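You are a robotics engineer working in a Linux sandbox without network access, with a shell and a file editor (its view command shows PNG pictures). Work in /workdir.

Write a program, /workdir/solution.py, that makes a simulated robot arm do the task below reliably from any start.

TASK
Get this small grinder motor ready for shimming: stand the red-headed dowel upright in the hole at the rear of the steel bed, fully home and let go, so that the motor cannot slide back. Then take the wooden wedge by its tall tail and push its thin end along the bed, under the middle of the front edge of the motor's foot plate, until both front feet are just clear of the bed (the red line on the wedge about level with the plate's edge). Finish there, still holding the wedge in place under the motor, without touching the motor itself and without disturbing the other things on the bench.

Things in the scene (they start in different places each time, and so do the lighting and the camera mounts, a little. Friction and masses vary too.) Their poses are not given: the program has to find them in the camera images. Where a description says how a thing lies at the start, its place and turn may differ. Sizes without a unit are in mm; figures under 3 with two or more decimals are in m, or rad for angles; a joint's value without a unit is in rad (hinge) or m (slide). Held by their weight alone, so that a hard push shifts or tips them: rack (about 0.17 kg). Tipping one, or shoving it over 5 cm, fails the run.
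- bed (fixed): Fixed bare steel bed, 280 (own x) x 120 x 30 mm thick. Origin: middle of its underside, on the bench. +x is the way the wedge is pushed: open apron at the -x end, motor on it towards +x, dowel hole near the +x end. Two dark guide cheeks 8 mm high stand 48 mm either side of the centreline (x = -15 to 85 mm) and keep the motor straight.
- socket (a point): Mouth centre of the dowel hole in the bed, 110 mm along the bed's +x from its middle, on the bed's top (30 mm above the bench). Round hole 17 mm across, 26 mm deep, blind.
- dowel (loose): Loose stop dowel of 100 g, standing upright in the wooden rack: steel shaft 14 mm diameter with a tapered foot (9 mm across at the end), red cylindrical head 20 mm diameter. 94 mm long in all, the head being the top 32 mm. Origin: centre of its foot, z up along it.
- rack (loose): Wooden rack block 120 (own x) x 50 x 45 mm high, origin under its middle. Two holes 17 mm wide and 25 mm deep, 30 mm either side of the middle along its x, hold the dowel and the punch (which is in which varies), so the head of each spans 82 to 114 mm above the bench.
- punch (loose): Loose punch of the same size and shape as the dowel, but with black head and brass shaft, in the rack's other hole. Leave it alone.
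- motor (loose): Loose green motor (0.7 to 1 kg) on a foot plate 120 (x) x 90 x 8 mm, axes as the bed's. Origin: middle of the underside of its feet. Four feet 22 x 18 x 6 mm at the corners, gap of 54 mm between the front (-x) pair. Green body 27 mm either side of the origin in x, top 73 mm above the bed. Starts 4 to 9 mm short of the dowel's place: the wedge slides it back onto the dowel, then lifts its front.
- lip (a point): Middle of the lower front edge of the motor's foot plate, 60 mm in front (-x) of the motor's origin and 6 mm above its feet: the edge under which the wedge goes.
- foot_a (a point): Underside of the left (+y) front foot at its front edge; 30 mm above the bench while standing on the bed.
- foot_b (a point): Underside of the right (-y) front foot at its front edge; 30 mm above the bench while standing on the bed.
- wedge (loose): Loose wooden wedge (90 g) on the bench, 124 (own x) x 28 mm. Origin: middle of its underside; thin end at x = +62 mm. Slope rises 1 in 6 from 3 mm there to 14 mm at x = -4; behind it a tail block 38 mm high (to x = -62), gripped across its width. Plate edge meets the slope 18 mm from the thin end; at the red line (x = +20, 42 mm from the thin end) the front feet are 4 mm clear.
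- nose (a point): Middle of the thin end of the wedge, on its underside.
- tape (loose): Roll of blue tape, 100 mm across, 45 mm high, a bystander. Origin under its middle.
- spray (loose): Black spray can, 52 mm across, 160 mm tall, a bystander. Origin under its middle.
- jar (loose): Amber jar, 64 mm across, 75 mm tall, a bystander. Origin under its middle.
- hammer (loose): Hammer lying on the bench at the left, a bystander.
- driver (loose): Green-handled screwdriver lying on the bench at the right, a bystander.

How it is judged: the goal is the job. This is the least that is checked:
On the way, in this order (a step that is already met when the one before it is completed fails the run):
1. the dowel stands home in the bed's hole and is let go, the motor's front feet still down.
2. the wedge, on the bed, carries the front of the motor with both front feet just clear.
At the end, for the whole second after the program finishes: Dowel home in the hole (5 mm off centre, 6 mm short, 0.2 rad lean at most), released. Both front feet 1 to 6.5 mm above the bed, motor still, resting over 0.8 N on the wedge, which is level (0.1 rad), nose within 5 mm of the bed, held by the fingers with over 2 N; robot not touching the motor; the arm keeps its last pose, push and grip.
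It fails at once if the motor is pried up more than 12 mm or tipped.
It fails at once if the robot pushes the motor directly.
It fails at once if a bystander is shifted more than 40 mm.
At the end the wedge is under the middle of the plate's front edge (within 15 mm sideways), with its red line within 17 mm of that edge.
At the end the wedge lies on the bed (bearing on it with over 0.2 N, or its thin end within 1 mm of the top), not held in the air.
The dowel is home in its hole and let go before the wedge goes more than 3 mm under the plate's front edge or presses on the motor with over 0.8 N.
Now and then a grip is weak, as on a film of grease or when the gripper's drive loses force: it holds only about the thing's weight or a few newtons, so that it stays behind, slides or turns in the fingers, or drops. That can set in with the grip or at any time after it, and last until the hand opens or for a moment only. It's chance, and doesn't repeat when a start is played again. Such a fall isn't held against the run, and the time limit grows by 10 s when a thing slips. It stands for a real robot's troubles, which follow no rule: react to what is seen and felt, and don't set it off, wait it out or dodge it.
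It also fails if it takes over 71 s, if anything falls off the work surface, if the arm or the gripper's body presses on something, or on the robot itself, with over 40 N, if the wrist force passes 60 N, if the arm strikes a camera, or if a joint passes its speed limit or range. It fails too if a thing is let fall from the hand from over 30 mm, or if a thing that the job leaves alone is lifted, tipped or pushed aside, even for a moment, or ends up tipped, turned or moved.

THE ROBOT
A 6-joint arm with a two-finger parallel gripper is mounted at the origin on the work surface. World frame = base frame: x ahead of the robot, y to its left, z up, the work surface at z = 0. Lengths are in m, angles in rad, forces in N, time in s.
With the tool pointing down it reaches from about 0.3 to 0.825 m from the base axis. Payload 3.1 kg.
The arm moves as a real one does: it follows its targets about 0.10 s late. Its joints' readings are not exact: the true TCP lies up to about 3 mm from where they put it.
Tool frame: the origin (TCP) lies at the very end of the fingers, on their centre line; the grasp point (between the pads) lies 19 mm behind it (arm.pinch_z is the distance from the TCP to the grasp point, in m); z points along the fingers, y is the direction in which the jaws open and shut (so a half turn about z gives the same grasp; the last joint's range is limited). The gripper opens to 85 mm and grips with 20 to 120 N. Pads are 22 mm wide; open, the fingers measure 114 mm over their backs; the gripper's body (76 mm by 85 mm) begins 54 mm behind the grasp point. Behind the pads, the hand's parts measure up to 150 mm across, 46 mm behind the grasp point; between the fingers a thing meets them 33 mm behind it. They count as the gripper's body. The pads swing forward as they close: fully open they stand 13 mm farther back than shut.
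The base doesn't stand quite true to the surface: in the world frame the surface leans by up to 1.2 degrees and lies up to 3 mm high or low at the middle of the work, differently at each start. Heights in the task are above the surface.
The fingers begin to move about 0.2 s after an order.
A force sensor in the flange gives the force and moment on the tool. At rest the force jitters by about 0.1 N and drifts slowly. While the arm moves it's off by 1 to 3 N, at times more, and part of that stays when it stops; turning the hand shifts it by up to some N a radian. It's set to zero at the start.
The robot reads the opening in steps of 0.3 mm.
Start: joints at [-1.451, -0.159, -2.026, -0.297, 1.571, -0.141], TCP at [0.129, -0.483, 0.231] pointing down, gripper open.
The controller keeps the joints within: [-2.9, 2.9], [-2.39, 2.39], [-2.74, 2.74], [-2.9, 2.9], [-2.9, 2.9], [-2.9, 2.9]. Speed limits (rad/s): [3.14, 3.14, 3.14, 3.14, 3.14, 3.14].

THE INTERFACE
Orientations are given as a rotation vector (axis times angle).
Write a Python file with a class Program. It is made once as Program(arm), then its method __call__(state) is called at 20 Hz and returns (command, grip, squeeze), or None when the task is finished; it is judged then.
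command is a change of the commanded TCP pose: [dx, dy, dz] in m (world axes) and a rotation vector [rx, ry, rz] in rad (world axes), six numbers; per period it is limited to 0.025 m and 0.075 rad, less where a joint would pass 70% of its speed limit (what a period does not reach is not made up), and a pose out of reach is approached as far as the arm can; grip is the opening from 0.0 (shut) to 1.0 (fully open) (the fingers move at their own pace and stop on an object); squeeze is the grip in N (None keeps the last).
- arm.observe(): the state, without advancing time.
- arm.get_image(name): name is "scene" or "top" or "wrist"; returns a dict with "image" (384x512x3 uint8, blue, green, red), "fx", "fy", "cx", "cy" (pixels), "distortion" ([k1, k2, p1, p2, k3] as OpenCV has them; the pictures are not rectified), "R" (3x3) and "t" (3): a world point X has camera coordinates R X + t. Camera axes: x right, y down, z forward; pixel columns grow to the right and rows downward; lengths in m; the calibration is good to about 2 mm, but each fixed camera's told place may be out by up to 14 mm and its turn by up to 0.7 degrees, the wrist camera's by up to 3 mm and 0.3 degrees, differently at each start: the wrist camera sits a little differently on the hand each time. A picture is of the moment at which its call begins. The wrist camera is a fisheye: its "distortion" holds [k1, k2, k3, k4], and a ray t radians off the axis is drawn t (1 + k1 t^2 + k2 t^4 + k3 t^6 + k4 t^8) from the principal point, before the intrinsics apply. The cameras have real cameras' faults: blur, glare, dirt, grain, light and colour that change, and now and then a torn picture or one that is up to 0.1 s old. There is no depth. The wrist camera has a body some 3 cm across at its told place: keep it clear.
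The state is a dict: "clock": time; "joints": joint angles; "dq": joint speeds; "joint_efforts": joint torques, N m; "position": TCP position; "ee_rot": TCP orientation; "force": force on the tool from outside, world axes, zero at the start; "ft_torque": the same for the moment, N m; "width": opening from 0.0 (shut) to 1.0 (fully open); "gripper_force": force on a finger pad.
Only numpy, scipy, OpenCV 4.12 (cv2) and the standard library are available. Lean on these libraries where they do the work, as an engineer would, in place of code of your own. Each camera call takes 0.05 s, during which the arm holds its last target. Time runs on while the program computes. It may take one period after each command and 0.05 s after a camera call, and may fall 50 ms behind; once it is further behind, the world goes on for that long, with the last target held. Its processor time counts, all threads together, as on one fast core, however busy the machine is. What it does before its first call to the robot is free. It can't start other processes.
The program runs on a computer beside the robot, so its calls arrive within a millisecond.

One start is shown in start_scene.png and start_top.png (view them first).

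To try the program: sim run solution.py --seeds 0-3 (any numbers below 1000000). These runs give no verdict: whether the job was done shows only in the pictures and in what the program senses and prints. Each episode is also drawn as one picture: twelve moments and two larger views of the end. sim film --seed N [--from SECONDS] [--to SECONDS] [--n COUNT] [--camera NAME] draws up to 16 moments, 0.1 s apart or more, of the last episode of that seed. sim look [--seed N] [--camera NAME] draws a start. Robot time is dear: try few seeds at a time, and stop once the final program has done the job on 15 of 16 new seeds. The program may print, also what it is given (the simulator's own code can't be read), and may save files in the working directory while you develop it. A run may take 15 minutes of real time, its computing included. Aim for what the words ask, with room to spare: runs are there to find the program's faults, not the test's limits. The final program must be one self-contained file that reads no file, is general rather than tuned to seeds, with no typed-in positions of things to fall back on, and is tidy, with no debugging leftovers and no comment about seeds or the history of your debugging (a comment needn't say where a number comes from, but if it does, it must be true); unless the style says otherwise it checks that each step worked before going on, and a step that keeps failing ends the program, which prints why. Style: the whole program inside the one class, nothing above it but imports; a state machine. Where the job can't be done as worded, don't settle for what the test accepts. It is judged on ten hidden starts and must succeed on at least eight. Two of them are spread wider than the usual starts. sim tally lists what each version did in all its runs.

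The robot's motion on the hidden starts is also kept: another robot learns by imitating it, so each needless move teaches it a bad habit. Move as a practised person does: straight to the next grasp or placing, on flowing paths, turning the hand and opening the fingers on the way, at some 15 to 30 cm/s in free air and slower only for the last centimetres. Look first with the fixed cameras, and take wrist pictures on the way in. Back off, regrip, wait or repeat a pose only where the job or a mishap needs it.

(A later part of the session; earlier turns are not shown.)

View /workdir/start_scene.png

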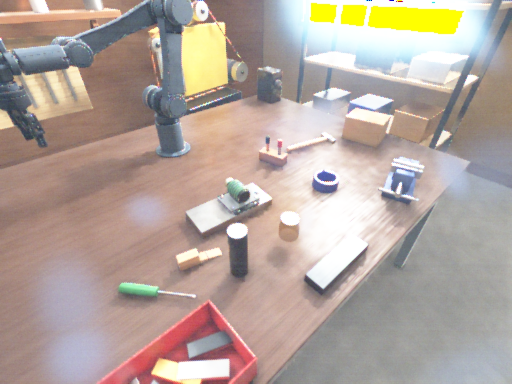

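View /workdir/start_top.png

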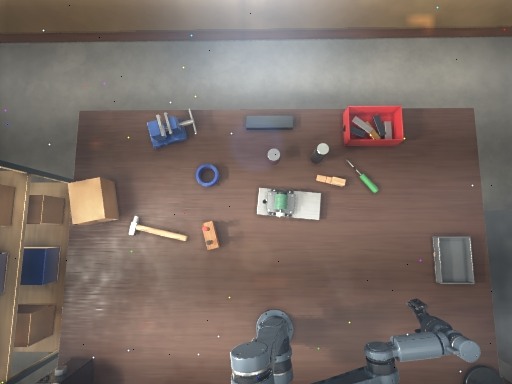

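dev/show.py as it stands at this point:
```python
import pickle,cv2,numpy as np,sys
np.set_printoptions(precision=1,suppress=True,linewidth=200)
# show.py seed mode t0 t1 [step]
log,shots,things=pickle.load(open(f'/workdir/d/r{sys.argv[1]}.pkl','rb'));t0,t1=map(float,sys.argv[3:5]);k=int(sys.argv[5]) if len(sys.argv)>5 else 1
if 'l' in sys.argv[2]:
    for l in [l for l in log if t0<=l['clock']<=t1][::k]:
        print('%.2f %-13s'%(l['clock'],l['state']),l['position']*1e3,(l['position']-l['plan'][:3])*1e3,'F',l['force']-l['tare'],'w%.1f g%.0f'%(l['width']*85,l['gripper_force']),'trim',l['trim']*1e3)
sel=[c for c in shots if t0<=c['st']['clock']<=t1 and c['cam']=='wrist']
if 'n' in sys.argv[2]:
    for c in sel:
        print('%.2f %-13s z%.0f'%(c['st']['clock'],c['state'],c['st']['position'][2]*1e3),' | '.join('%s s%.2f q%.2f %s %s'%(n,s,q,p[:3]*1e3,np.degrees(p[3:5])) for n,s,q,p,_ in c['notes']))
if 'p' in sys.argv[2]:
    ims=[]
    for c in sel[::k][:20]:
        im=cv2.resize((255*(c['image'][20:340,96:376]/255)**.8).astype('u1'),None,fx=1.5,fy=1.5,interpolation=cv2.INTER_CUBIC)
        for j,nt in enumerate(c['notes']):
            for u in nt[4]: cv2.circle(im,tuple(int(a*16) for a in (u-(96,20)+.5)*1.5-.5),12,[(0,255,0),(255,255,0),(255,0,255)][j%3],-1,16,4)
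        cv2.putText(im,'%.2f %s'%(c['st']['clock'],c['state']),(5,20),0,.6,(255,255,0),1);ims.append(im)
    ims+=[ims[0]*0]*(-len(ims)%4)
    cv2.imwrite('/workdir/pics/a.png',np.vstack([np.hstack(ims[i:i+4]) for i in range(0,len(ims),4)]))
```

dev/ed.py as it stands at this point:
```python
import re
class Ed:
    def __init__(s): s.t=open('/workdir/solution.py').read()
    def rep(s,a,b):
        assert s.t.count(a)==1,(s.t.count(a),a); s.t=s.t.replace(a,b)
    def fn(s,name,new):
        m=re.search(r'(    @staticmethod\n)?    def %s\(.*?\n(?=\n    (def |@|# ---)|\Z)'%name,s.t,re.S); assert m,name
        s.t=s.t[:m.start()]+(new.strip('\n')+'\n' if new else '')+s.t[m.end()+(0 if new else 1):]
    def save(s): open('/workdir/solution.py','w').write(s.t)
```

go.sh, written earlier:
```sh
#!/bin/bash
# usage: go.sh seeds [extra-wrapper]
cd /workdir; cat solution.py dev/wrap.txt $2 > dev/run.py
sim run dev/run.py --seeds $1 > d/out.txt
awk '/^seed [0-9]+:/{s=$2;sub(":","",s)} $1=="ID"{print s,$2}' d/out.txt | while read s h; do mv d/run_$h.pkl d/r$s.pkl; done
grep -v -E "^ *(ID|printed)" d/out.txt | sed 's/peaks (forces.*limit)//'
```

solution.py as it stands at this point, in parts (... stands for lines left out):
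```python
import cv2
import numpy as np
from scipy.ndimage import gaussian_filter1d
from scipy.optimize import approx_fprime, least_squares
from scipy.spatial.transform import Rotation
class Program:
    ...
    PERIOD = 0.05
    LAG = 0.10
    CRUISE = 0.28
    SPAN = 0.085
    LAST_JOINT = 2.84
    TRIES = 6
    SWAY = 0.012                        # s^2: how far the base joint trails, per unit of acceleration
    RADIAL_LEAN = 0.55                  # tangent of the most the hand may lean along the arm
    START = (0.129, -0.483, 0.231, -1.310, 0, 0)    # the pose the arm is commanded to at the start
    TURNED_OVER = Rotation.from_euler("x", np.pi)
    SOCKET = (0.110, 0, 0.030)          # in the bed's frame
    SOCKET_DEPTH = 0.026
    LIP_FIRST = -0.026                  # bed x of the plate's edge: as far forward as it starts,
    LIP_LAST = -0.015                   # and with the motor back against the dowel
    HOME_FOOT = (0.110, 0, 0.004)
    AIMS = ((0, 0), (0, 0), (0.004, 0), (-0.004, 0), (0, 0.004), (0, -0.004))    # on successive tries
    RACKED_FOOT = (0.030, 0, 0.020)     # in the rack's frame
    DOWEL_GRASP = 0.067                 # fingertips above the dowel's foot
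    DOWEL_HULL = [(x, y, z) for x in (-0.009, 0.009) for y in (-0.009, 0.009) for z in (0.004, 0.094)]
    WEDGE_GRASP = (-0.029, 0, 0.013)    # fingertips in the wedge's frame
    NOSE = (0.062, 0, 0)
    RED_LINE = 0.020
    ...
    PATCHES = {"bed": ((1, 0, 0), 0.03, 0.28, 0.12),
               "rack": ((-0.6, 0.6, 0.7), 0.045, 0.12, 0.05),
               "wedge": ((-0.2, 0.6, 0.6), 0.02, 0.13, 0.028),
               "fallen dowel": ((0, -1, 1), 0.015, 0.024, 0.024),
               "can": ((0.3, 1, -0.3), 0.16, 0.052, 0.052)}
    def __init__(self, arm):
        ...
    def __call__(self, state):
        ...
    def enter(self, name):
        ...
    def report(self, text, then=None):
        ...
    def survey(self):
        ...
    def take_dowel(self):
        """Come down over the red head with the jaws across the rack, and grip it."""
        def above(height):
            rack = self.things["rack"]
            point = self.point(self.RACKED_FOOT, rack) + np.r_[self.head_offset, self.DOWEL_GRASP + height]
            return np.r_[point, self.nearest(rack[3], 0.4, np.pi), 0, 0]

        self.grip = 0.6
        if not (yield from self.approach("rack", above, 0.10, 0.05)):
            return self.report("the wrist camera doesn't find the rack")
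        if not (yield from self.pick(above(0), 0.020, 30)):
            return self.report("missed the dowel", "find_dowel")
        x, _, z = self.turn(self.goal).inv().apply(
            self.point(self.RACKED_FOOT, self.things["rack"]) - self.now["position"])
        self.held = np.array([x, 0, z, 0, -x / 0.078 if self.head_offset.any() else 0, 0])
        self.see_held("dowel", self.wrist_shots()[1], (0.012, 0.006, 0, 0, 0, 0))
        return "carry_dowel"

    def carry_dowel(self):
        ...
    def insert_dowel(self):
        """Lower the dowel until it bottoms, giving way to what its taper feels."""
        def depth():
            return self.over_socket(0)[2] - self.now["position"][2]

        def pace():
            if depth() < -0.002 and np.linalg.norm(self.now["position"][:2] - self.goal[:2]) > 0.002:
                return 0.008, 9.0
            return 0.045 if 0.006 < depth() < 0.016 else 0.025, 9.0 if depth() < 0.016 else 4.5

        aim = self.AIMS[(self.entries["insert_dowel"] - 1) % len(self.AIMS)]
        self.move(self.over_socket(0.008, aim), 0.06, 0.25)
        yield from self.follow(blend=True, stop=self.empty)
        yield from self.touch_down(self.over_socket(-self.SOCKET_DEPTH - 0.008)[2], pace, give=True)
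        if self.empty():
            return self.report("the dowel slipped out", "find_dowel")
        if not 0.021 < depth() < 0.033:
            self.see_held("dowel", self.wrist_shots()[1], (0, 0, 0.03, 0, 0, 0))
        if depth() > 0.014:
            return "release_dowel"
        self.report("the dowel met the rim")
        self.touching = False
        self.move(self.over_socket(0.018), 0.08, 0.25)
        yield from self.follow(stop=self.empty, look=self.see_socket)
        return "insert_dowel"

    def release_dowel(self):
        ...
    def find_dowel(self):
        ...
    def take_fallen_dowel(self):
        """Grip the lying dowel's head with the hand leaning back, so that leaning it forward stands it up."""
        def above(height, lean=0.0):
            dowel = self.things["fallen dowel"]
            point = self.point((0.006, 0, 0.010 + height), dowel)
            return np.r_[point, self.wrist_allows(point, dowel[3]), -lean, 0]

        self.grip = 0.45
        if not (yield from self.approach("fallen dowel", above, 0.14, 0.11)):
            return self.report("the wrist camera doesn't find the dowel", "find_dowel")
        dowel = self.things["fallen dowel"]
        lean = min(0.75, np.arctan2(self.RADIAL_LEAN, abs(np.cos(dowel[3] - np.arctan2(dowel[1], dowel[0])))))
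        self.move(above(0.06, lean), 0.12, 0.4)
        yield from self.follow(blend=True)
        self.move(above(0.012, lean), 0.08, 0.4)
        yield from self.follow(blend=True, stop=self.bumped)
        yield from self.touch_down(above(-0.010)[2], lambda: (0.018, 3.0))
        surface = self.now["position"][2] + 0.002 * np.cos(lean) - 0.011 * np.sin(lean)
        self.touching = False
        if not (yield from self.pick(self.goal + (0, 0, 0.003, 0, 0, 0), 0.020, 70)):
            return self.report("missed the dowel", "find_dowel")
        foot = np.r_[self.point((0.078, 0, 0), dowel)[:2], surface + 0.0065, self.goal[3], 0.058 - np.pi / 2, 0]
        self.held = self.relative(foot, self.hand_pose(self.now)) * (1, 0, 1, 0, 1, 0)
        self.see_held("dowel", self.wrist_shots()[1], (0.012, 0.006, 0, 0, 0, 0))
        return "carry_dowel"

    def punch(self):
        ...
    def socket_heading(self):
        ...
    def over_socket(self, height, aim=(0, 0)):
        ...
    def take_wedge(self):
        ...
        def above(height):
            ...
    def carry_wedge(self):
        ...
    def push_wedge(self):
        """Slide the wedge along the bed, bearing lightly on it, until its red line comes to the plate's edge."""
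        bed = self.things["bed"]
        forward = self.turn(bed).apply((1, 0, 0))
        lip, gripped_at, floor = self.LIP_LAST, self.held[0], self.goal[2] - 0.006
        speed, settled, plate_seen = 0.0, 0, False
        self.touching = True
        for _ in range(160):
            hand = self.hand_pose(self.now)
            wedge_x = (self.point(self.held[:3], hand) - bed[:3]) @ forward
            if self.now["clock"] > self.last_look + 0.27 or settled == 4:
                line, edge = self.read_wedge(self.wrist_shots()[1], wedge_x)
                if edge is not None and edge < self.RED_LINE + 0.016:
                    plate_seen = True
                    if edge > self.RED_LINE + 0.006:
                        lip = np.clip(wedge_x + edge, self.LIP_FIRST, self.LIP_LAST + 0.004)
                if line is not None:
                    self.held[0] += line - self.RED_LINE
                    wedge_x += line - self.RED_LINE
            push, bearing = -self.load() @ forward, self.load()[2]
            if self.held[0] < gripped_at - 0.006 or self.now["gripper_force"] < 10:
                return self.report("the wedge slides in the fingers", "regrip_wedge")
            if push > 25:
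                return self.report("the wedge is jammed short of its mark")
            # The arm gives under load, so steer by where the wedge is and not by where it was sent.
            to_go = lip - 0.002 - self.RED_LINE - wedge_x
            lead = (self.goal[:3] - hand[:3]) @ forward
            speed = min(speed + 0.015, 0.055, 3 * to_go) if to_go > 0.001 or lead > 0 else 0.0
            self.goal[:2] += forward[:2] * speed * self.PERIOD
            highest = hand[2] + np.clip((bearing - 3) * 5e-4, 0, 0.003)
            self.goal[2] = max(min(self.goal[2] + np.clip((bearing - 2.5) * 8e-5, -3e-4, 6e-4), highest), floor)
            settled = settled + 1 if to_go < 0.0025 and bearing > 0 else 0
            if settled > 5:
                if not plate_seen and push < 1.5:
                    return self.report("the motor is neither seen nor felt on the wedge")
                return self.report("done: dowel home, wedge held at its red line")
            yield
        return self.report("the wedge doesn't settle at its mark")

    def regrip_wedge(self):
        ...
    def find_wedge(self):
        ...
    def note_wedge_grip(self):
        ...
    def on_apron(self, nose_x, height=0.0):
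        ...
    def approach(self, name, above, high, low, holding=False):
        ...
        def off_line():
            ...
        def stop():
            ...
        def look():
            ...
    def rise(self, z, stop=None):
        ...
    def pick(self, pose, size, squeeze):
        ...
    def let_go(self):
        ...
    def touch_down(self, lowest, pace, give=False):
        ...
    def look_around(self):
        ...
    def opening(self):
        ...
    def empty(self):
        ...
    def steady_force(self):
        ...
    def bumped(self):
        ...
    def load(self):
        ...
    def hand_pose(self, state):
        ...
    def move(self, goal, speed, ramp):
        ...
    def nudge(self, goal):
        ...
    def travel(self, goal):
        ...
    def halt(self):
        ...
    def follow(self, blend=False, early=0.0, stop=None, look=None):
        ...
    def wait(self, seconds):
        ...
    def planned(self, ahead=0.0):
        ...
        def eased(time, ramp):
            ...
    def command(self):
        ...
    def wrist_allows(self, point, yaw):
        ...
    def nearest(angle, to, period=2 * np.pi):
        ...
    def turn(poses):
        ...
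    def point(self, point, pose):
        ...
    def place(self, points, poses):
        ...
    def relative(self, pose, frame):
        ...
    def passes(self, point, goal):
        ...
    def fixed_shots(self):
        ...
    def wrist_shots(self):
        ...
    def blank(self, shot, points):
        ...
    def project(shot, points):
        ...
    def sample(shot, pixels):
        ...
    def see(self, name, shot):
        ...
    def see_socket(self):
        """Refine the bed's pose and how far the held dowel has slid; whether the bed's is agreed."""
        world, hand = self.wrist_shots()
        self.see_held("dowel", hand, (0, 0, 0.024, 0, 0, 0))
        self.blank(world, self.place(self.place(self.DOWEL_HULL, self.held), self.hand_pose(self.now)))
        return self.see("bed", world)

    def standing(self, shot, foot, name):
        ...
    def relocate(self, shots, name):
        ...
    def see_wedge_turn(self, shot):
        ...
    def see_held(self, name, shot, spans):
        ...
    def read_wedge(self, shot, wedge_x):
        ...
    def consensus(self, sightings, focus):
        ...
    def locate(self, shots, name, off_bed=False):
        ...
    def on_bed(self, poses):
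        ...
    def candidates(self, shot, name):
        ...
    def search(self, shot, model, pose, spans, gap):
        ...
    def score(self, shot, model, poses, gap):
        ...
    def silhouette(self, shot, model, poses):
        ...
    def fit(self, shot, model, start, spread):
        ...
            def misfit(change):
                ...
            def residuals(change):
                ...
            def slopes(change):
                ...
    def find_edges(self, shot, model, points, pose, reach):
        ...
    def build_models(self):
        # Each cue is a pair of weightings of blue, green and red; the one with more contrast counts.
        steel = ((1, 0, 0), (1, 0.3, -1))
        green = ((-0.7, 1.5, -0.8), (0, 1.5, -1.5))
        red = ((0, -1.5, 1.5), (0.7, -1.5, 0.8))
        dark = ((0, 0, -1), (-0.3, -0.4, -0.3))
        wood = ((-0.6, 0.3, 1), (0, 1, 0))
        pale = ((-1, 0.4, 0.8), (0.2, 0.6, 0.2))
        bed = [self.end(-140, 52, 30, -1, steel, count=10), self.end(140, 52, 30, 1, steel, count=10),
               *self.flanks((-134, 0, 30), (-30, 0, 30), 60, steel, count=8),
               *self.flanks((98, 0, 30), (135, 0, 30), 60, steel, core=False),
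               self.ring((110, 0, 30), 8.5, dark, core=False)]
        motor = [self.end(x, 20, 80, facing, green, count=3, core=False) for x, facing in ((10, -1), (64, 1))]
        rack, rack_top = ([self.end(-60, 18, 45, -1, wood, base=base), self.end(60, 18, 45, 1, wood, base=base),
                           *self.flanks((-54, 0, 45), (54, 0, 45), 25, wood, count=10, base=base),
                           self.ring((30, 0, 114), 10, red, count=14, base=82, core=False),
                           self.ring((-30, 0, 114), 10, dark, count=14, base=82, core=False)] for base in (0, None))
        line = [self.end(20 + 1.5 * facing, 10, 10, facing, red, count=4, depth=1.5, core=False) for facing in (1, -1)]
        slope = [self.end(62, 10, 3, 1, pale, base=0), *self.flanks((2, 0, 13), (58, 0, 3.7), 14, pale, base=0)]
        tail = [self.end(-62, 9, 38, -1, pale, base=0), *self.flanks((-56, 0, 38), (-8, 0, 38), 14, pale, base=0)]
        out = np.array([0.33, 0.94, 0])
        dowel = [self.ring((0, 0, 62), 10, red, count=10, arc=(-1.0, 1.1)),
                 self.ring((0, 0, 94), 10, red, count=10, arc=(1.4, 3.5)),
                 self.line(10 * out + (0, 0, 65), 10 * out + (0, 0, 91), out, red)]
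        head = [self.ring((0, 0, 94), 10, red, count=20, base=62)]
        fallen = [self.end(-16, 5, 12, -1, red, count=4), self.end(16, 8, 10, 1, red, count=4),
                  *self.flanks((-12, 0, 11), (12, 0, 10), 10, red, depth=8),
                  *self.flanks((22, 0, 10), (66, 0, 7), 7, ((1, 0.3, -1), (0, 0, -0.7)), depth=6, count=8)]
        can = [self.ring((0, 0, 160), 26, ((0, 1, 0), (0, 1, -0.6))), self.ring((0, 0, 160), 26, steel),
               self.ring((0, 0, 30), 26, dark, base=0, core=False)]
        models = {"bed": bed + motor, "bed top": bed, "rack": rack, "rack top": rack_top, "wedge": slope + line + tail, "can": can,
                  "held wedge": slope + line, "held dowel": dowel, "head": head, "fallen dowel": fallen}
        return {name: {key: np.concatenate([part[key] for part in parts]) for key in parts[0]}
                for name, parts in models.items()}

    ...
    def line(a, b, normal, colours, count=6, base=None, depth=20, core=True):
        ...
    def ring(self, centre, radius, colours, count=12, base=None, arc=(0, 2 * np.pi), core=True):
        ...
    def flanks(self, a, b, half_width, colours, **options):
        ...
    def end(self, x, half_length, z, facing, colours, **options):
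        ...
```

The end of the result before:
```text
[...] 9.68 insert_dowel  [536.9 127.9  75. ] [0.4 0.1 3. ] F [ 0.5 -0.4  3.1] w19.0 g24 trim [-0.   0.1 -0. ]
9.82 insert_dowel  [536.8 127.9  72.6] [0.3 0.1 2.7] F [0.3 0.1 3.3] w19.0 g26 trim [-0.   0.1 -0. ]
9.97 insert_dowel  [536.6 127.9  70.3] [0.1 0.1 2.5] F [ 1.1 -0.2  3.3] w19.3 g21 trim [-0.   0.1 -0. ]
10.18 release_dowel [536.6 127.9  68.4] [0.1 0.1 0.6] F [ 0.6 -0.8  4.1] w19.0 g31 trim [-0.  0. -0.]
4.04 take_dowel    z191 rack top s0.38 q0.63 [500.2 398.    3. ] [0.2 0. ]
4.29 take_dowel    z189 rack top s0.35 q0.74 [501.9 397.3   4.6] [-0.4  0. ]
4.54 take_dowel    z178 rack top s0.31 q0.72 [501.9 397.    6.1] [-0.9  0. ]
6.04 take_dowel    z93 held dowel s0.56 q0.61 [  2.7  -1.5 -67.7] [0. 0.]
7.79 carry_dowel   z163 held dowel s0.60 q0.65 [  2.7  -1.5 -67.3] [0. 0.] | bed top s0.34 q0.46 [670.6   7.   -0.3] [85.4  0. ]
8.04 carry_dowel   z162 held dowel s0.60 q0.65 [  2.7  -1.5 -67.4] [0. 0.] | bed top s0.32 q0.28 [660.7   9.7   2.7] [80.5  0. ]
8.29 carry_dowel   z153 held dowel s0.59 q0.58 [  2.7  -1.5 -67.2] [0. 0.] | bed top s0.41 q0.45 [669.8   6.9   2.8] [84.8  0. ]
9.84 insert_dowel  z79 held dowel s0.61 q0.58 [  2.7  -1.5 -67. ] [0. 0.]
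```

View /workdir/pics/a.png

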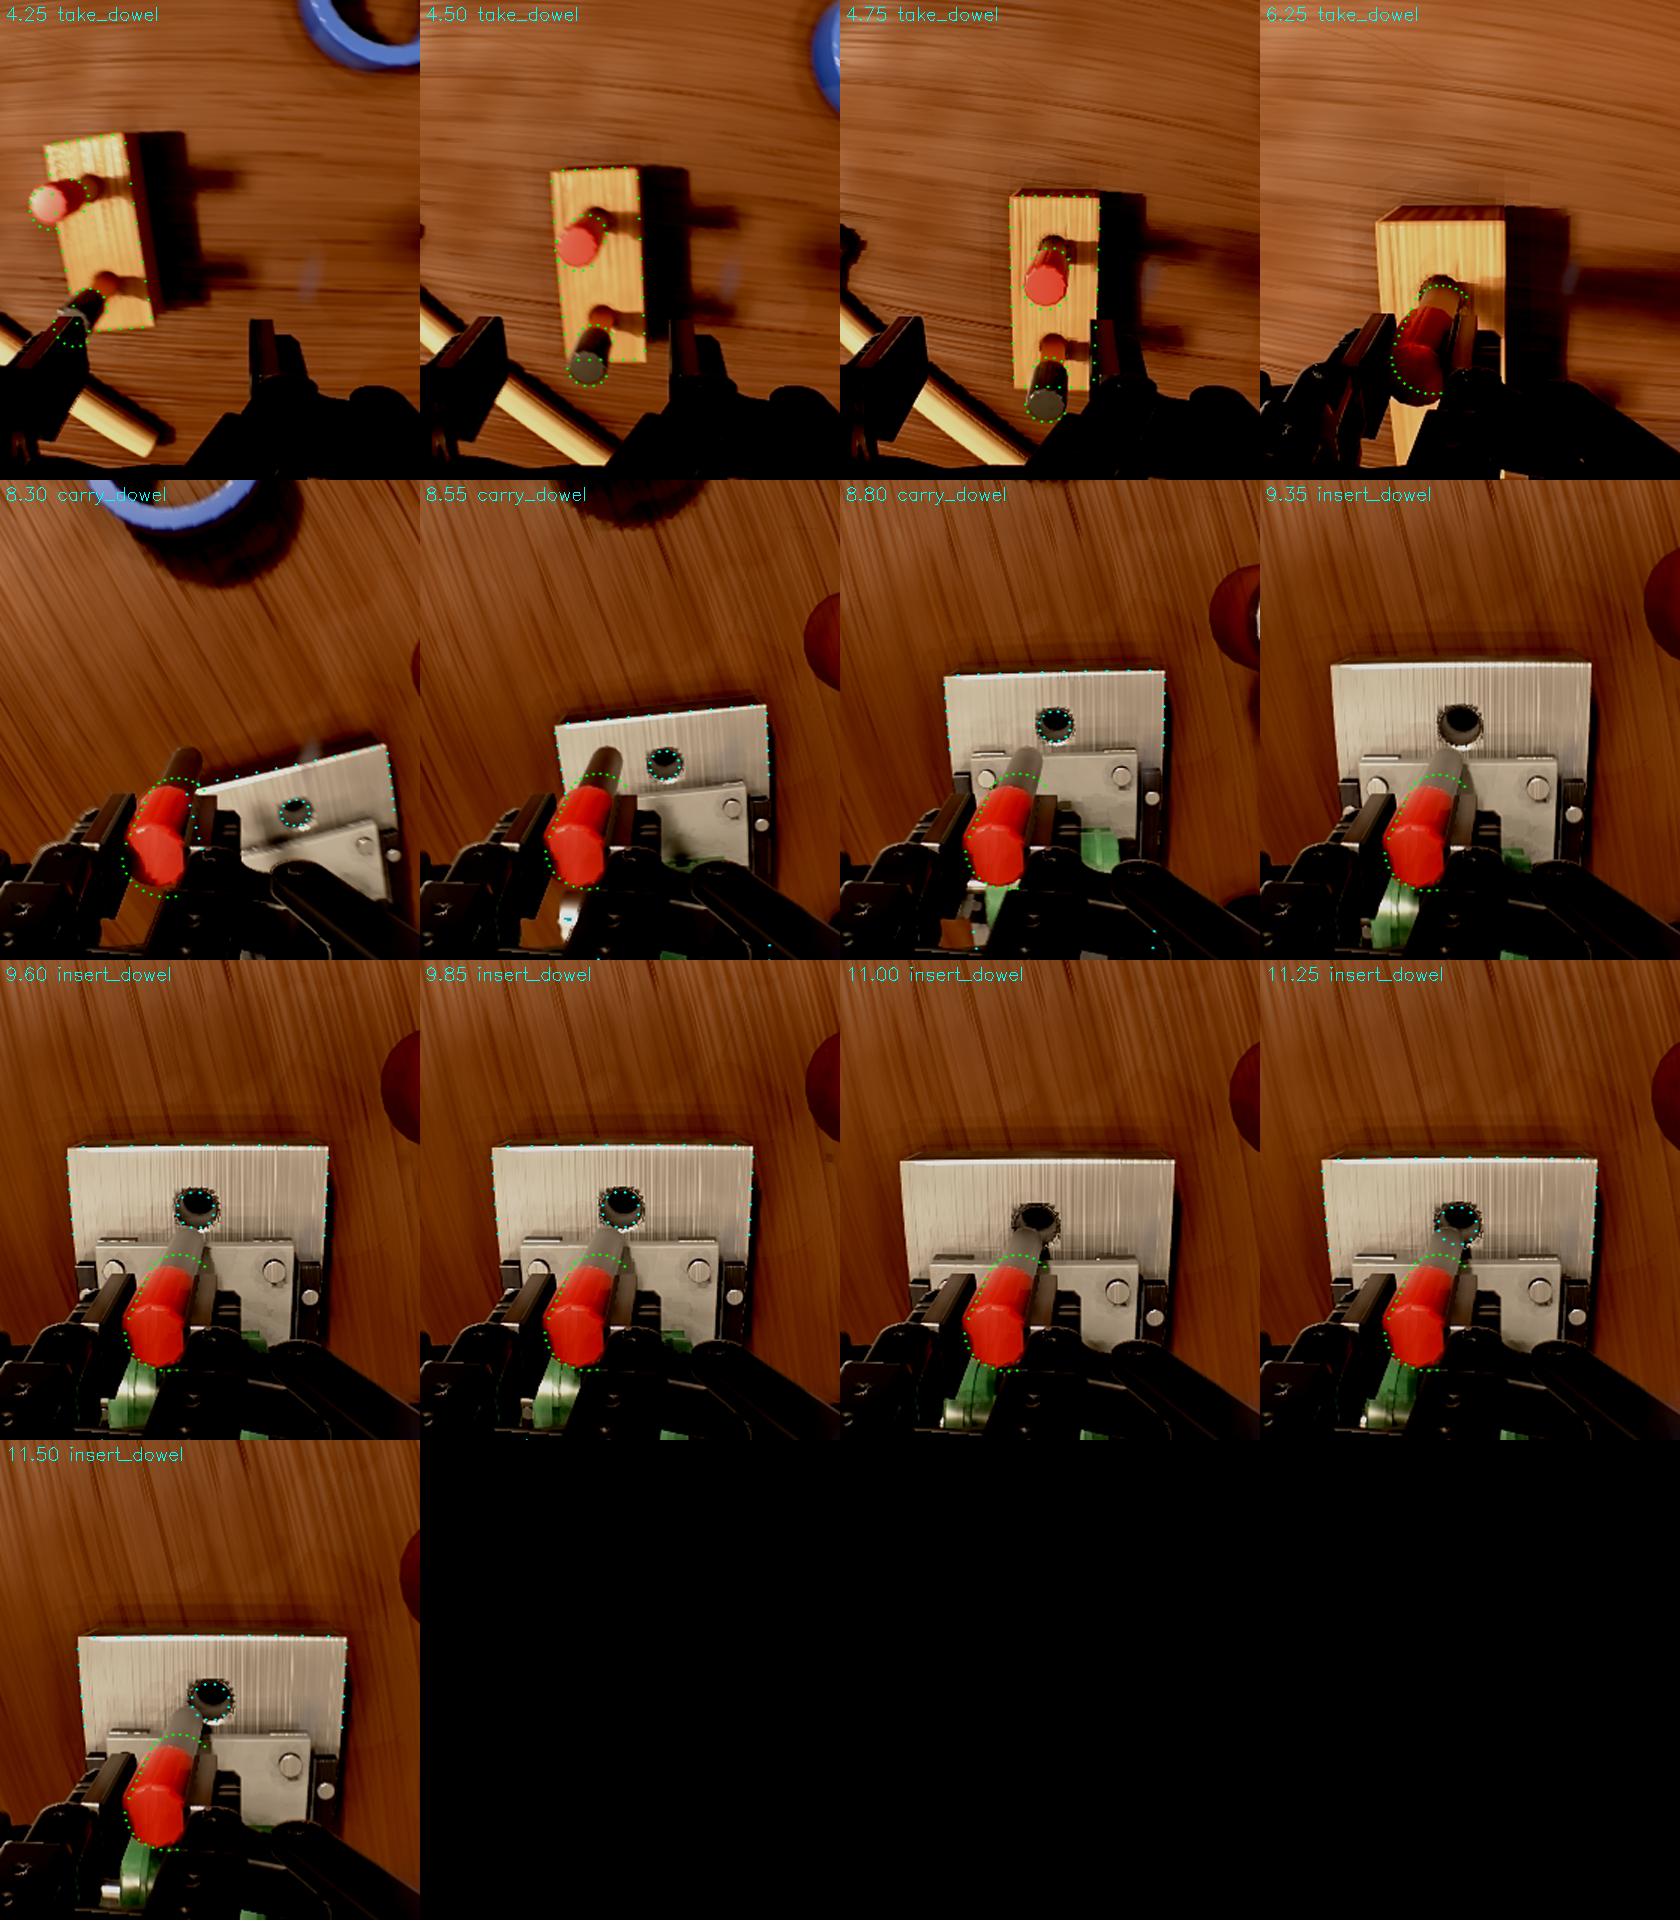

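```bash
cd /workdir; python3 dev/show.py 14 l 5.5 10.5 3 | cut -c1-130; cat > dev/hd.py <<'E'
import pickle,cv2,numpy as np,sys,glob
sys.path.insert(0,'/workdir');import solution
np.set_printoptions(precision=1,suppress=True,linewidth=220)
p=solution.Program(None)
for var in range(3):
  m=dict(p.models['held dowel']);print('var',var);sd=[]
  if var==1: m['colours']=np.tile(np.float32([(0,-2,1),(0,-1.5,1.5)]),(26,1,1))
  if var==2: m['colours']=np.tile(np.float32([(0,-2,1.2),(0,-2,1.2)]),(26,1,1))
  for s in range(23):
    log,shots,_=pickle.load(open(f'd/r{s}.pkl','rb'));out=[]
    for c in [c for c in shots if c['notes'] and c['notes'][0][0]=='held dowel'][:4]:
        pose=p.hand_pose(c['st']);im=np.float32(c['image'])
        if var==2: im=im*(300/(im.sum(2,keepdims=True)+50))
        h=dict(c,image=cv2.GaussianBlur(im,None,.8),R=c['R']@p.turn(pose).as_matrix(),t=c['R']@pose[:3]+c['t'])
        sc,q=p.search(h,m,np.array([0,0,-.068,0,0,0]),(.012,.006,0,0,0,0),.002);ql,q=p.fit(h,m,q,(.003,.003,0,0,0,0));out.append([q[0]*1e3,q[1]*1e3,ql])
    out=np.array(out);sd.append(np.ptp(out[:,:2],axis=0).max())
    if sd[-1]>.9 or out[:,2].min()<.5: print(s,*out)
  print(np.array(sd))
E
OMP_NUM_THREADS=1 python3 dev/hd.py
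```

```text
5.53 take_dowel    [391.8 427.1  87.7] [-0.6  0.5  3.8] F [ 0.5  0.1 -0.7] w50.9 g0 trim [ 0.4 -0.7 -0. ]
5.68 take_dowel    [392.5 426.5  84.7] [ 0.1 -0.1  0.8] F [ 0.3  0.2 -0.3] w50.9 g0 trim [ 0.3 -0.4 -0.1]
5.83 take_dowel    [392.7 426.4  84.4] [ 0.3 -0.2  0.6] F [0.6 0.2 0. ] w37.7 g0 trim [ 0.2 -0.3 -0.2]
5.98 take_dowel    [392.8 426.4  84.4] [ 0.4 -0.2  0.6] F [1.  0.5 0.1] w18.7 g32 trim [ 0.1 -0.2 -0.2]
6.18 carry_dowel   [392.8 426.3  84.4] [ 0.4 -0.3 -0.6] F [0.5 0.1 1. ] w18.7 g32 trim [-0.  -0.1 -0.2]
6.33 carry_dowel   [392.5 426.2  84.2] [  0.1  -0.4 -13.5] F [1.3 1.2 0.6] w19.6 g4 trim [-0.1  0.  -0.2]
6.48 carry_dowel   [389.2 423.4  92.3] [ -3.2  -3.2 -29.8] F [ 0.8  0.7 -1.7] w18.7 g33 trim [ 0.4  0.4 -0.1]
6.63 carry_dowel   [390.5 424.6 117.6] [ -1.9  -2.  -30. ] F [ 0.8  0.8 -1.9] w18.7 g33 trim [ 0.6  0.7 -0.1]
6.78 carry_dowel   [391.  425.  143.1] [ -1.4  -1.6 -30. ] F [ 0.8  0.5 -2.6] w18.7 g33 trim [ 0.7  0.7 -0.1]
6.93 carry_dowel   [391.5 425.1 168.4] [ -2.1  -0.7 -26.5] F [-0.2  0.6 -1.6] w18.7 g33 trim [ 0.6  0.7 -0. ]
7.08 carry_dowel   [395.3 422.7 189.6] [ -5.2   2.4 -12.8] F [ 0.3  0.3 -1. ] w18.7 g33 trim [ 0.4  0.9 -0. ]
7.23 carry_dowel   [402.7 416.6 196.4] [-12.8   8.3  -6.1] F [ 0.4  1.1 -1.3] w18.7 g33 trim [0.3 0.6 0.4]
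7.38 carry_dowel   [415.1 406.7 199.4] [-21.5  15.   -3.1] F [ 0.1  0.8 -0.8] w18.7 g33 trim [0.2 0.4 0.9]
7.53 carry_dowel   [433.2 393.5 201.6] [-25.4  19.2  -1. ] F [-0.1  0.9 -0.7] w18.7 g33 trim [0.1 0.3 0.8]
7.68 carry_dowel   [455.  376.5 201.5] [-25.7  19.6  -1. ] F [ 0.5  0.7 -1. ] w18.7 g33 trim [0.1 0.2 0.7]
7.83 carry_dowel   [477.2 359.2 201.4] [-25.6  19.7  -1.1] F [ 0.   1.1 -1.1] w18.7 g33 trim [0.1 0.1 0.6]
7.98 carry_dowel   [499.4 341.9 201.3] [-25.4  19.9  -1.2] F [ 1.6  1.1 -0.8] w18.7 g33 trim [0.  0.1 0.6]
8.13 carry_dowel   [521.6 324.6 201.3] [-25.2  20.   -1.2] F [ 1.1  1.9 -1.5] w18.7 g33 trim [0.  0.1 0.6]
8.33 carry_dowel   [549.  299.1 201.2] [-19.9  11.9  -1.6] F [ 1.5 -2.4 -0.6] w18.7 g33 trim [0.  0.  0.6]
8.53 carry_dowel   [571.4 283.4 201.4] [-16.6  11.9   0.1] F [ 0.1 -0.3 -1.3] w18.7 g33 trim [0.  0.  0.6]
8.68 carry_dowel   [584.1 275.3 199.5] [-14.6  15.9   6.5] F [ 1.2  1.5 -0.5] w18.7 g33 trim [0.  0.  0.6]
8.88 carry_dowel   [594.5 263.1 190.6] [-8.1  8.2 13. ] F [ 0.1  1.3 -0.6] w18.7 g33 trim [0.  0.  0.4]
9.08 carry_dowel   [602.6 254.9 177.2] [-0.6  0.3 17.5] F [ 0.3  0.6 -0.5] w18.7 g33 trim [ 0.2 -0.1  0.3]
9.28 insert_dowel  [602.8 253.4 154.2] [-1.  -0.9 12.4] F [-0.6  1.  -1.8] w18.7 g33 trim [0.1 0.1 0.2]
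9.43 insert_dowel  [604.1 254.2 141.2] [ 0.   0.1 17.2] F [ 0.8  0.7 -0.8] w18.7 g33 trim [-0.   0.1  0.1]
9.58 insert_dowel  [603.9 254.2 122.8] [-0.3  0.1 14.9] F [-0.8  0.1 -0. ] w18.7 g33 trim [0.  0.1 0.1]
9.73 insert_dowel  [603.8 253.8 107.1] [-0.4 -0.3  6. ] F [ 0.1 -0.  -0.5] w18.7 g33 trim [0.1 0.  0.1]
9.88 insert_dowel  [604.4 253.8 101.3] [ 0.1 -0.2  3.9] F [-0.  -0.  -0.5] w18.7 g33 trim [0.1 0.1 0. ]
10.03 insert_dowel  [604.6 253.7  97.7] [ 0.4 -0.4  4.1] F [ 0.4 -0.1 -0.2] w18.7 g33 trim [-0.   0.1 -0. ]
10.18 insert_dowel  [605.3 253.2  94.7] [ 1.1 -0.8  4.8] F [ 1.7 -1.3  1.8] w18.7 g33 trim [-0.1  0.1 -0.1]
10.33 insert_dowel  [605.2 253.3  90.3] [ 0.7 -0.7  7.1] F [ 3.4 -1.8  0.9] w18.7 g33 trim [-0.   0.1 -0.1]
10.48 insert_dowel  [605.2 253.4  83.4] [ 0.1 -0.6  7. ] F [ 4.1 -1.7  0.7] w18.7 g33 trim [-0.   0.1 -0. ]
var 0
0 [ 0.5 -0.5  0.6] [ 0.4 -1.7  0.5] [ 0.2 -2.   0.3] [ 2.6 -0.8  0.5]
1 [-0.2  1.7  0.5] [-0.2  1.6  0.6] [0.8 1.5 0.5] [1.2 0.5 0.4]
2 [-0.5 -0.4  0.7] [ 1.7 -1.   0.7] [ 1.6 -1.   0.7] [-0.3 -0.2  0.6]
3 [-0.7 -1.3  0.6] [ 0.4 -0.9  0.7] [ 0.1 -1.3  0.6] [-1.1 -0.2  0.6]
5 [ 1.  -2.9  0.4] [ 0.7 -1.5  0.7] [ 0.2 -1.6  0.7] [ 0.3 -1.7  0.7]
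6 [-0.5 -0.6  0.8] [-0.9 -0.9  0.6] [-0.2 -0.5  0.6] [-0.  -0.6  0.7]
8 [0.1 0.3 0.5] [0.  1.3 0.5] [-0.1  0.9  0.6] [0.1 1.2 0.5]
9 [-0.3 -2.4  0.7] [ 2.1 -2.1  0.6] [ 1.9 -2.2  0.6] [ 0.6 -1.4  0.5]
10 [-0.2  1.3  0.5] [1.7 1.6 0.5] [1.3 2.1 0.5] [1.4 1.  0.4]
11 [-1.2 -1.1  0.7] [ 1.1 -1.7  0.7] [ 0.9 -1.5  0.6] [-0.1 -1.   0.5]
12 [ 0.7 -1.5  0.6] [ 0.3 -1.8  0.6] [ 0.3 -2.1  0.6] [-0.4 -2.1  0.6]
13 [-0.5 -1.2  0.6] [ 0.9 -1.7  0.7] [ 0.8 -1.8  0.7] [-0.3 -1.4  0.7]
14 [ 1.1 -1.9  0.7] [ 2.2 -1.7  0.8] [ 2.2 -1.8  0.8] [ 2.1 -1.9  0.7]
15 [-0.9  2.7  0.6] [0.1 2.2 0.7] [-0.2  2.2  0.7] [-0.   2.1  0.7]
16 [ 3.2 -1.9  0.7] [ 0.  -0.1  0.6] [ 2.3 -1.4  0.7] [-0.2 -0.3  0.6]
17 [-0.7 -0.7  0.7] [-0.5 -0.3  0.9] [ 0.4 -0.6  0.5] [ 0.6 -0.3  0.5]
18 [-1.1 -0.9  0.6] [ 0.5 -1.2  0.8] [ 1.4 -2.   0.7] [ 1.7 -2.5  0.6]
19 [-0.8 -0.3  0.6] [-1.1  0.9  0.6] [ 2.4 -4.1  0.4] [0.7 0.4 0.7]
20 [ 0.5 -1.6  0.6] [ 2.3 -1.5  0.6] [ 2.1 -1.3  0.7] [ 2.  -1.2  0.7]
21 [ 6.8 -4.6  0.5] [ 1.6 -1.2  0.4] [ 0.7 -1.5  0.2] [ 2.1 -1.3  0.5]
[2.4 1.4 2.2 1.5 0.6 1.4 0.9 0.9 1.  2.4 1.9 2.4 1.1 1.4 1.1 1.1 3.4 1.3 2.9 4.9 1.7 6.1 0.8]
var 1
0 [ 0.4 -0.4  0.6] [ 0.2 -2.   0.5] [-0.7 -2.2  0.5] [ 0.2 -0.9  0.2]
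1 [-0.3  1.7  0.5] [0.6 1.3 0.5] [1.1 1.4 0.6] [1.5 1.1 0.5]
2 [ 1.3 -1.1  0.7] [ 1.4 -1.   0.7] [ 1.5 -1.1  0.7] [-0.3 -0.2  0.6]
3 [-0.7 -1.4  0.6] [ 0.3 -0.9  0.7] [ 0.4 -1.   0.7] [-1.  -0.2  0.6]
8 [1.1 0.1 0.6] [-0.2  0.8  0.5] [-0.4  0.6  0.5] [-0.1  0.9  0.5]
9 [ 0.6 -2.6  0.6] [ 1.9 -2.1  0.7] [ 1.9 -2.3  0.7] [ 0.6 -1.4  0.5]
10 [1.2 1.4 0.6] [0.7 1.1 0.5] [1.3 2.2 0.5] [1.3 0.9 0.4]
11 [ 0.3 -2.   0.6] [ 0.9 -1.6  0.7] [ 0.8 -1.8  0.7] [-0.5 -0.7  0.6]
12 [-1.5 -0.3  0.6] [ 0.4 -1.8  0.6] [ 0.2 -2.1  0.7] [-0.4 -2.   0.7]
13 [-0.5 -1.2  0.6] [ 0.9 -1.7  0.7] [ 0.9 -1.8  0.7] [ 0.8 -1.9  0.7]
14 [-0.3 -1.3  0.6] [ 2.3 -1.8  0.7] [ 2.2 -1.8  0.8] [ 2.1 -1.9  0.7]
15 [-0.9  2.7  0.6] [0.1 2.2 0.7] [-0.1  2.2  0.7] [0.  2.1 0.7]
16 [ 5.9 -3.7  0.5] [ 0.  -0.1  0.6] [ 2.2 -1.4  0.7] [-0.2 -0.2  0.6]
18 [-0.8 -1.2  0.6] [ 0.5 -1.2  0.8] [ 1.4 -2.   0.7] [ 1.8 -2.5  0.6]
19 [-0.3 -0.4  0.5] [-0.2  0.6  0.7] [0.1 0.4 0.7] [0.6 0.4 0.7]
20 [ 0.9 -1.7  0.5] [ 2.2 -1.6  0.6] [ 2.1 -1.3  0.7] [ 1.9 -1.2  0.7]
21 [ 7.4 -4.1  0.4] [ 1.  -1.1  0.4] [ 2.  -2.1  0.3] [ 2.  -1.2  0.6]
22 [ 0.3 -1.6  0.6] [ 1.  -1.4  0.6] [ 1.5 -1.4  0.7] [ 1.4 -1.5  0.7]
[1.8 1.8 1.8 1.4 0.3 0.9 0.5 0.7 1.5 1.4 1.2 1.4 1.9 1.4 2.6 1.1 6.1 0.7 2.6 1.  1.3 6.4 1.2]
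var 2
0 [ 0.4 -0.4  0.5] [ 1.1 -3.2  0.3] [ 2.8 -0.3  0.5] [ 2.8 -1.2  0.5]
2 [-0.5 -0.4  0.6] [0.1 0.5 0.5] [-0.   0.5  0.5] [-0.1  0.4  0.5]
3 [-1.3 -0.5  0.6] [-0.1 -1.3  0.8] [-0.2 -1.3  0.9] [-0.9 -1.   0.7]
4 [-0.7  0.2  0.6] [-0.8 -0.5  0.4] [-0.9 -0.5  0.5] [-0.9 -0.5  0.4]
5 [ 0.2 -2.   0.6] [-0.4 -1.6  0.8] [-0.1 -1.1  0.7] [-0.5 -0.5  0.6]
6 [-0.5 -0.8  0.6] [-0.1 -0.3  0.5] [-0.1  0.4  0.4] [-1.2 -0.4  0.6]
7 [-0.2  1.1  0.7] [1.  1.7 0.6] [0.4 0.6 0.7] [0.4 1.6 0.5]
8 [1.3 0.2 0.5] [-0.6  0.8  0.6] [-0.5  0.8  0.6] [1.4 1.6 0.6]
9 [ 0.  -1.8  0.7] [ 1.4 -0.4  0.5] [ 0.8 -0.3  0.5] [ 1.6 -1.2  0.6]
10 [-0.4  1.7  0.5] [0.8 1.2 0.7] [0.8 1.  0.7] [0.5 2.7 0.3]
11 [ 0.4 -2.1  0.5] [-1.2 -0.8  0.3] [-0.9 -0.4  0.4] [ 0.9 -1.1  0.7]
12 [-1.3 -1.   0.6] [ 0.1 -0.9  0.7] [-0.4 -1.2  0.7] [-1.1 -1.3  0.5]
13 [-0.5 -1.   0.6] [ 0.5 -1.   0.8] [ 0.4 -1.1  0.8] [ 0.3 -1.3  0.6]
14 [-0.6 -1.   0.5] [ 2.  -1.5  0.6] [ 1.2 -1.9  0.5] [ 1.8 -1.5  0.5]
15 [-0.6  2.1  0.7] [-0.3  3.2  0.9] [-0.2  2.8  0.9] [0.1 2.9 0.6]
16 [-0.5 -0.4  0.4] [ 1.  -0.3  0.6] [ 1.8 -0.7  0.6] [-0.3  0.   0.6]
18 [-0.6 -1.4  0.6] [ 0.5 -0.8  0.9] [ 0.9 -1.2  1. ] [-1.  -1.2  0.6]
19 [-1.2  1.2  0.6] [0.2 0.8 0.6] [-0.2  0.4  0.6] [-0.2  0.3  0.7]
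21 [ 7.3 -4.   0.6] [ 1.3 -1.5  0.4] [ 1.2 -1.7  0.5] [ 1.9 -1.4  0.5]
22 [ 1.  -1.7  0.6] [ 0.4 -1.   0.5] [ 1.5 -1.3  0.6] [ 0.7 -1.5  0.7]
[2.9 0.4 0.9 1.2 0.8 1.5 1.3 1.2 2.1 1.6 1.6 2.1 1.4 1.1 2.5 1.1 2.3 0.6 1.9 1.4 0.8 6.1 1.1]
```

```bash
cd /workdir; cat > dev/hd2.py <<'E'
import pickle,cv2,numpy as np,sys,glob
sys.path.insert(0,'/workdir');import solution
np.set_printoptions(precision=1,suppress=True,linewidth=220)
p=solution.Program(None);D={}
for s in range(23):
    log,shots,_=pickle.load(open(f'd/r{s}.pkl','rb'));D[s]=[]
    for c in [c for c in shots if c['notes'] and c['notes'][0][0]=='held dowel'][1:4]:
        pose=p.hand_pose(c['st']);D[s].append(dict(c,image=cv2.GaussianBlur(np.float32(c['image']),None,.8),R=c['R']@p.turn(pose).as_matrix(),t=c['R']@pose[:3]+c['t']))
def model(r,a,b):
    red=((0,-1.5,1.5),(0,-2,1));out=np.array([.33,.94,0])
    parts=[p.ring((0,0,a),r,red,count=10,arc=(-1.,1.1)),p.ring((0,0,b),r,red,count=10,arc=(1.4,3.5)),p.line(r*out+(0,0,65),r*out+(0,0,91),out,red)]
    return {k:np.concatenate([q[k] for q in parts]) for k in parts[0]}
N=np.array([0,0,-.068,0,0,0])
def go(h,m,st,sp):
    sc,q=p.search(h,m,st,sp,.002);return p.fit(h,m,q,np.minimum(sp,.003))
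for r,a,b in [(10,62,94),(9.6,62,94),(9.3,62,94),(9.6,63,93),(10,63,93),(10,64,92),(9,62,94)]:
    m=model(r,a,b);A=np.array([[np.r_[go(h,m,N,(.012,.006,0,0,0,0))[::-1]][[0,1,6]] for h in D[s]] for s in D])
    ok=[];
    for s in list(D)[::2]:
      for h in D[s][1:]:
        for off,want in (((.006,0,0),0),((-.006,0,0),0),((0,0,.012),1)):
            st=N+np.r_[off,0,0,0];qa=go(h,m,st,(.012,.006,0,0,0,0))[0];qb=go(h,m,st,(0,.004,.024,0,0,0))[0];ok.append((qb>qa)==want)
    print(r,a,b,'q %.2f'%A[...,2].mean(),'x %.1f sd %.1f'%(1e3*A[...,0].mean(),1e3*A[...,0].std()),'ptp',1e3*np.ptp(A[...,:2],axis=1).mean(0),'max',1e3*np.ptp(A[...,:2],axis=1).max(0),'discr',np.reshape(ok,(-1,3)).mean(0))
E
OMP_NUM_THREADS=1 python3 dev/hd2.py
```

```text
10 62 94 q 0.64 x 0.7 sd 0.9 ptp [0.8 0.6] max [2.4 1.4] discr [0.9 0.2 0.9]
9.6 62 94 q 0.75 x 0.7 sd 0.7 ptp [0.4 0.3] max [1.3 1.3] discr [0.9 0.5 1. ]
9.3 62 94 q 0.86 x 0.7 sd 0.7 ptp [0.3 0.3] max [1.1 1.3] discr [1.  0.8 1. ]
9.6 63 93 q 0.90 x 0.4 sd 0.7 ptp [0.3 0.2] max [0.7 1.3] discr [1.  0.9 1. ]
10 63 93 q 0.82 x 0.4 sd 0.7 ptp [0.4 0.3] max [1.4 1.4] discr [1.  0.7 0.9]
10 64 92 q 0.91 x 0.2 sd 0.7 ptp [0.3 0.3] max [0.8 1.2] discr [1.  0.9 0.9]
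9 62 94 q 0.89 x 0.8 sd 1.5 ptp [0.7 0.6] max [11.4  9. ] discr [1.  0.9 0.9]
```

```bash
cd /workdir; cat > dev/e5.py <<'E'
from ed import Ed
e=Ed()
e.rep('''        self.see_held("dowel", self.wrist_shots()[1], (0.012, 0.006, 0, 0, 0, 0))
        return "carry_dowel"

    def carry''','''        return "carry_dowel"

    def carry''')
e.rep('''        self.see_held("dowel", self.wrist_shots()[1], (0.012, 0.006, 0, 0, 0, 0))
''','')
e.rep('self.see_held("dowel", self.wrist_shots()[1], (0, 0, 0.03, 0, 0, 0))','self.see_held_dowel(self.wrist_shots()[1])')
e.rep('self.see_held("dowel", hand, (0, 0, 0.024, 0, 0, 0))','self.see_held_dowel(hand)')
e.rep("Refine the bed's pose and how far the held dowel has slid;","Refine the bed's pose and the held dowel's;")
e.fn('see_held','''
    def see_held_dowel(self, shot):
        """Refine the dowel's place in the fingers: off centre or slid, whichever explains the picture better."""
        self.see_held("dowel", shot, (0.012, 0.006, 0, 0, 0, 0), (0, 0.004, 0.028, 0, 0, 0))

    def see_held(self, name, shot, *options):
        """Refine the held thing's pose in the hand's frame; each option is a set of spans to search."""
        model, best, start = self.models["held " + name], 0.5, self.held
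        for spans in options:
            score, pose = self.search(shot, model, start, spans, 0.002)
            quality, pose = self.fit(shot, model, pose, np.minimum(spans, (0.003, 0.003, 0.003, 0.03, 0.03, 0.03)))
            if score > 0.3 and quality > best:
                best, self.held = quality + 0.04, pose
''')
e.rep('''        dowel = [self.ring((0, 0, 62), 10, red, count=10, arc=(-1.0, 1.1)),
                 self.ring((0, 0, 94), 10, red, count=10, arc=(1.4, 3.5)),
                 self.line(10 * out + (0, 0, 65), 10 * out + (0, 0, 91), out, red)]
        head = [self.ring((0, 0, 94), 10, red, count=20, base=62)]''','''        dowel = [self.ring((0, 0, 63.2), 9.6, scarlet, count=10, arc=(-1.0, 1.1)),
                 self.ring((0, 0, 92.8), 9.6, scarlet, count=10, arc=(1.4, 3.5)),
                 self.line(9.6 * out + (0, 0, 65), 9.6 * out + (0, 0, 91), out, scarlet)]
        head = [self.ring((0, 0, 92.8), 9.6, scarlet, count=20, base=63.2)]''')
e.rep('''        out = np.array([0.33''','''        # The held head's outline as the wrist camera sees it past the near finger; its rims are rounded.
        out = np.array([0.33''')
e.rep('''        dark = (''','''        scarlet = ((0, -1.5, 1.5), (0, -2, 1))
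        dark = (''')
e.rep('self.ring((30, 0, 114), 10, red, count=14, base=82','self.ring((30, 0, 113), 9.6, red, count=14, base=83')
e.rep('self.ring((-30, 0, 114), 10, dark, count=14, base=82','self.ring((-30, 0, 113), 9.6, dark, count=14, base=83')
e.rep('''            if self.held[0] < gripped_at - 0.006 or self.now["gripper_force"] < 10:''','''            slack = slack + 1 if self.now["gripper_force"] < 10 else 0
            if self.held[0] < gripped_at - 0.006 or slack > 2:''')
e.rep('speed, settled, plate_seen = 0.0, 0, False','speed, settled, slack, plate_seen = 0.0, 0, 0, False')
e.rep('if settled > 5:','if settled > 5 and not slack:')
e.save()
E
cd dev; python3 e5.py; cd ..
cat > dev/inj.py <<'E'
import sys
# inj.py state delay duration grip  -> wrapper that opens the fingers briefly, unknown to the program
print('''
Logged=Program
class Program(Logged):
    todo=%s
    def __call__(s,st):
        r=Logged.__call__(s,st)
        if not hasattr(s,'t0'): s.t0={}
        s.t0.setdefault(s.state,st['clock'])
        for state,delay,dur,g in s.todo:
            if r is not None and state in s.t0 and 0<=st['clock']-s.t0[state]-delay<dur: r=(r[0],g,r[2])
        return r
'''%sys.argv[1])
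E
python3 dev/inj.py "[('carry_dowel',0,.45,.26),('carry_wedge',0,.45,.36),('push_wedge',.9,.45,.36)]" > dev/i1.txt; dev/go.sh 21-22 dev/i1.txt
python3 dev/inj.py "[('carry_dowel',1.2,.25,.28)]" > dev/i2.txt; dev/go.sh 3-4 dev/i2.txt
```

```text
seed 21: ran (31.85 s, 0.15 s of it while the program computed)
  : {'wrist_N': 8.94, 'joint_speed': 0.39}
    7.0 s, carry_dowel: the dowel slipped out
    7.8 s, find_dowel: the dowel stands in the rack
    19.6 s, carry_wedge: the wedge slipped out
    locate wedge 1 0.64 [ 5.45e-01 -3.61e-01  1.00e-03  1.53e+00  0.00e+00  0.00e+00]
    20.4 s, find_wedge: found the wedge
    26.2 s, push_wedge: the wedge slides in the fingers
    28.0 s, push_wedge: the wedge slides in the fingers
    30.6 s, push_wedge: done: dowel home, wedge held at its red line
    take_dowel@0.0 carry_dowel@6.2 find_dowel@7.0 [bed 0.00] [rack 0.64] take_dowel@7.8 carry_dowel@9.8 insert_dowel@12.4 (True 4.7) release_dowel@14.3 [bed 0.65] take_wedge@15.2 carry_wedge@18.9 (False 46.6) find_wedge@19.6 take_wedge@20.4 carry_wedge@22.4 (True 11.0) push_wedge@24.9 regrip_wedge@26.2 push_wedge@27.7 regrip_wedge@28.0 push_wedge@29.6 None@30.6
    18/- 20/- 20/54 20/48 18/38 11/29 20/37 21/20 19/18 [-2.1 -3.9  5.5]
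seed 22: ran (23.88 s, 0.53 s of it while the program computed)
  : {'wrist_N': 9.14, 'joint_speed': 0.44}
    7.1 s, carry_dowel: the dowel slipped out
    7.9 s, find_dowel: the dowel stands in the socket
    13.2 s, carry_wedge: the wedge slipped out
    locate wedge 1 0.64 [ 0.59  -0.247  0.     1.987  0.     0.   ]
    14.0 s, find_wedge: found the wedge
    20.0 s, push_wedge: the wedge slides in the fingers
    22.6 s, push_wedge: done: dowel home, wedge held at its red line
    take_dowel@0.0 carry_dowel@6.4 find_dowel@7.1 [bed 0.51] take_wedge@7.9 carry_wedge@12.4 (False 47.2) find_wedge@13.2 take_wedge@14.0 carry_wedge@15.9 (True 7.3) push_wedge@18.7 regrip_wedge@20.0 push_wedge@21.5 None@22.6
    18/- 20/- 20/- 20/46 18/40 20/41 20/- 20/- 20/- [ 0.2 -2.5  6.3]
seed 21 drawn, picture: /workdir/pics/film_97_21.png
seed 22 drawn, picture: /workdir/pics/film_97_22.png
2 run
seed 3: ran (18.42 s, 0.37 s of it while the program computed)
  : {'wrist_N': 6.34, 'joint_speed': 0.48}
    7.8 s, carry_dowel: the dowel slipped out
    8.6 s, find_dowel: the dowel stands in the socket
    17.1 s, push_wedge: done: dowel home, wedge held at its red line
    take_dowel@0.0 carry_dowel@6.0 find_dowel@7.8 [bed 0.50] take_wedge@8.6 carry_wedge@12.5 (True 8.1) push_wedge@15.1 None@17.1
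    20/- 20/- 20/- 20/44 20/44 20/- 20/- 20/- [ 0.8 -3.   1.9]
seed 4: ran (20.52 s, 0.17 s of it while the program computed)
  : {'wrist_N': 10.04, 'joint_speed': 0.45}
    7.4 s, carry_dowel: the dowel slipped out
    8.2 s, find_dowel: the dowel stands in the socket
    19.2 s, push_wedge: done: dowel home, wedge held at its red line
    take_dowel@0.0 carry_dowel@5.7 find_dowel@7.4 [bed 0.53] take_wedge@8.2 carry_wedge@12.9 (True 9.5) push_wedge@16.6 None@19.2
    20/- 20/- 20/- 20/46 20/44 20/- 20/- 20/28 20/- 20/4 [-0.6 -2.6  2.5]
seed 3 drawn, picture: /workdir/pics/film_99_3.png
seed 4 drawn, picture: /workdir/pics/film_99_4.png
2 run
```

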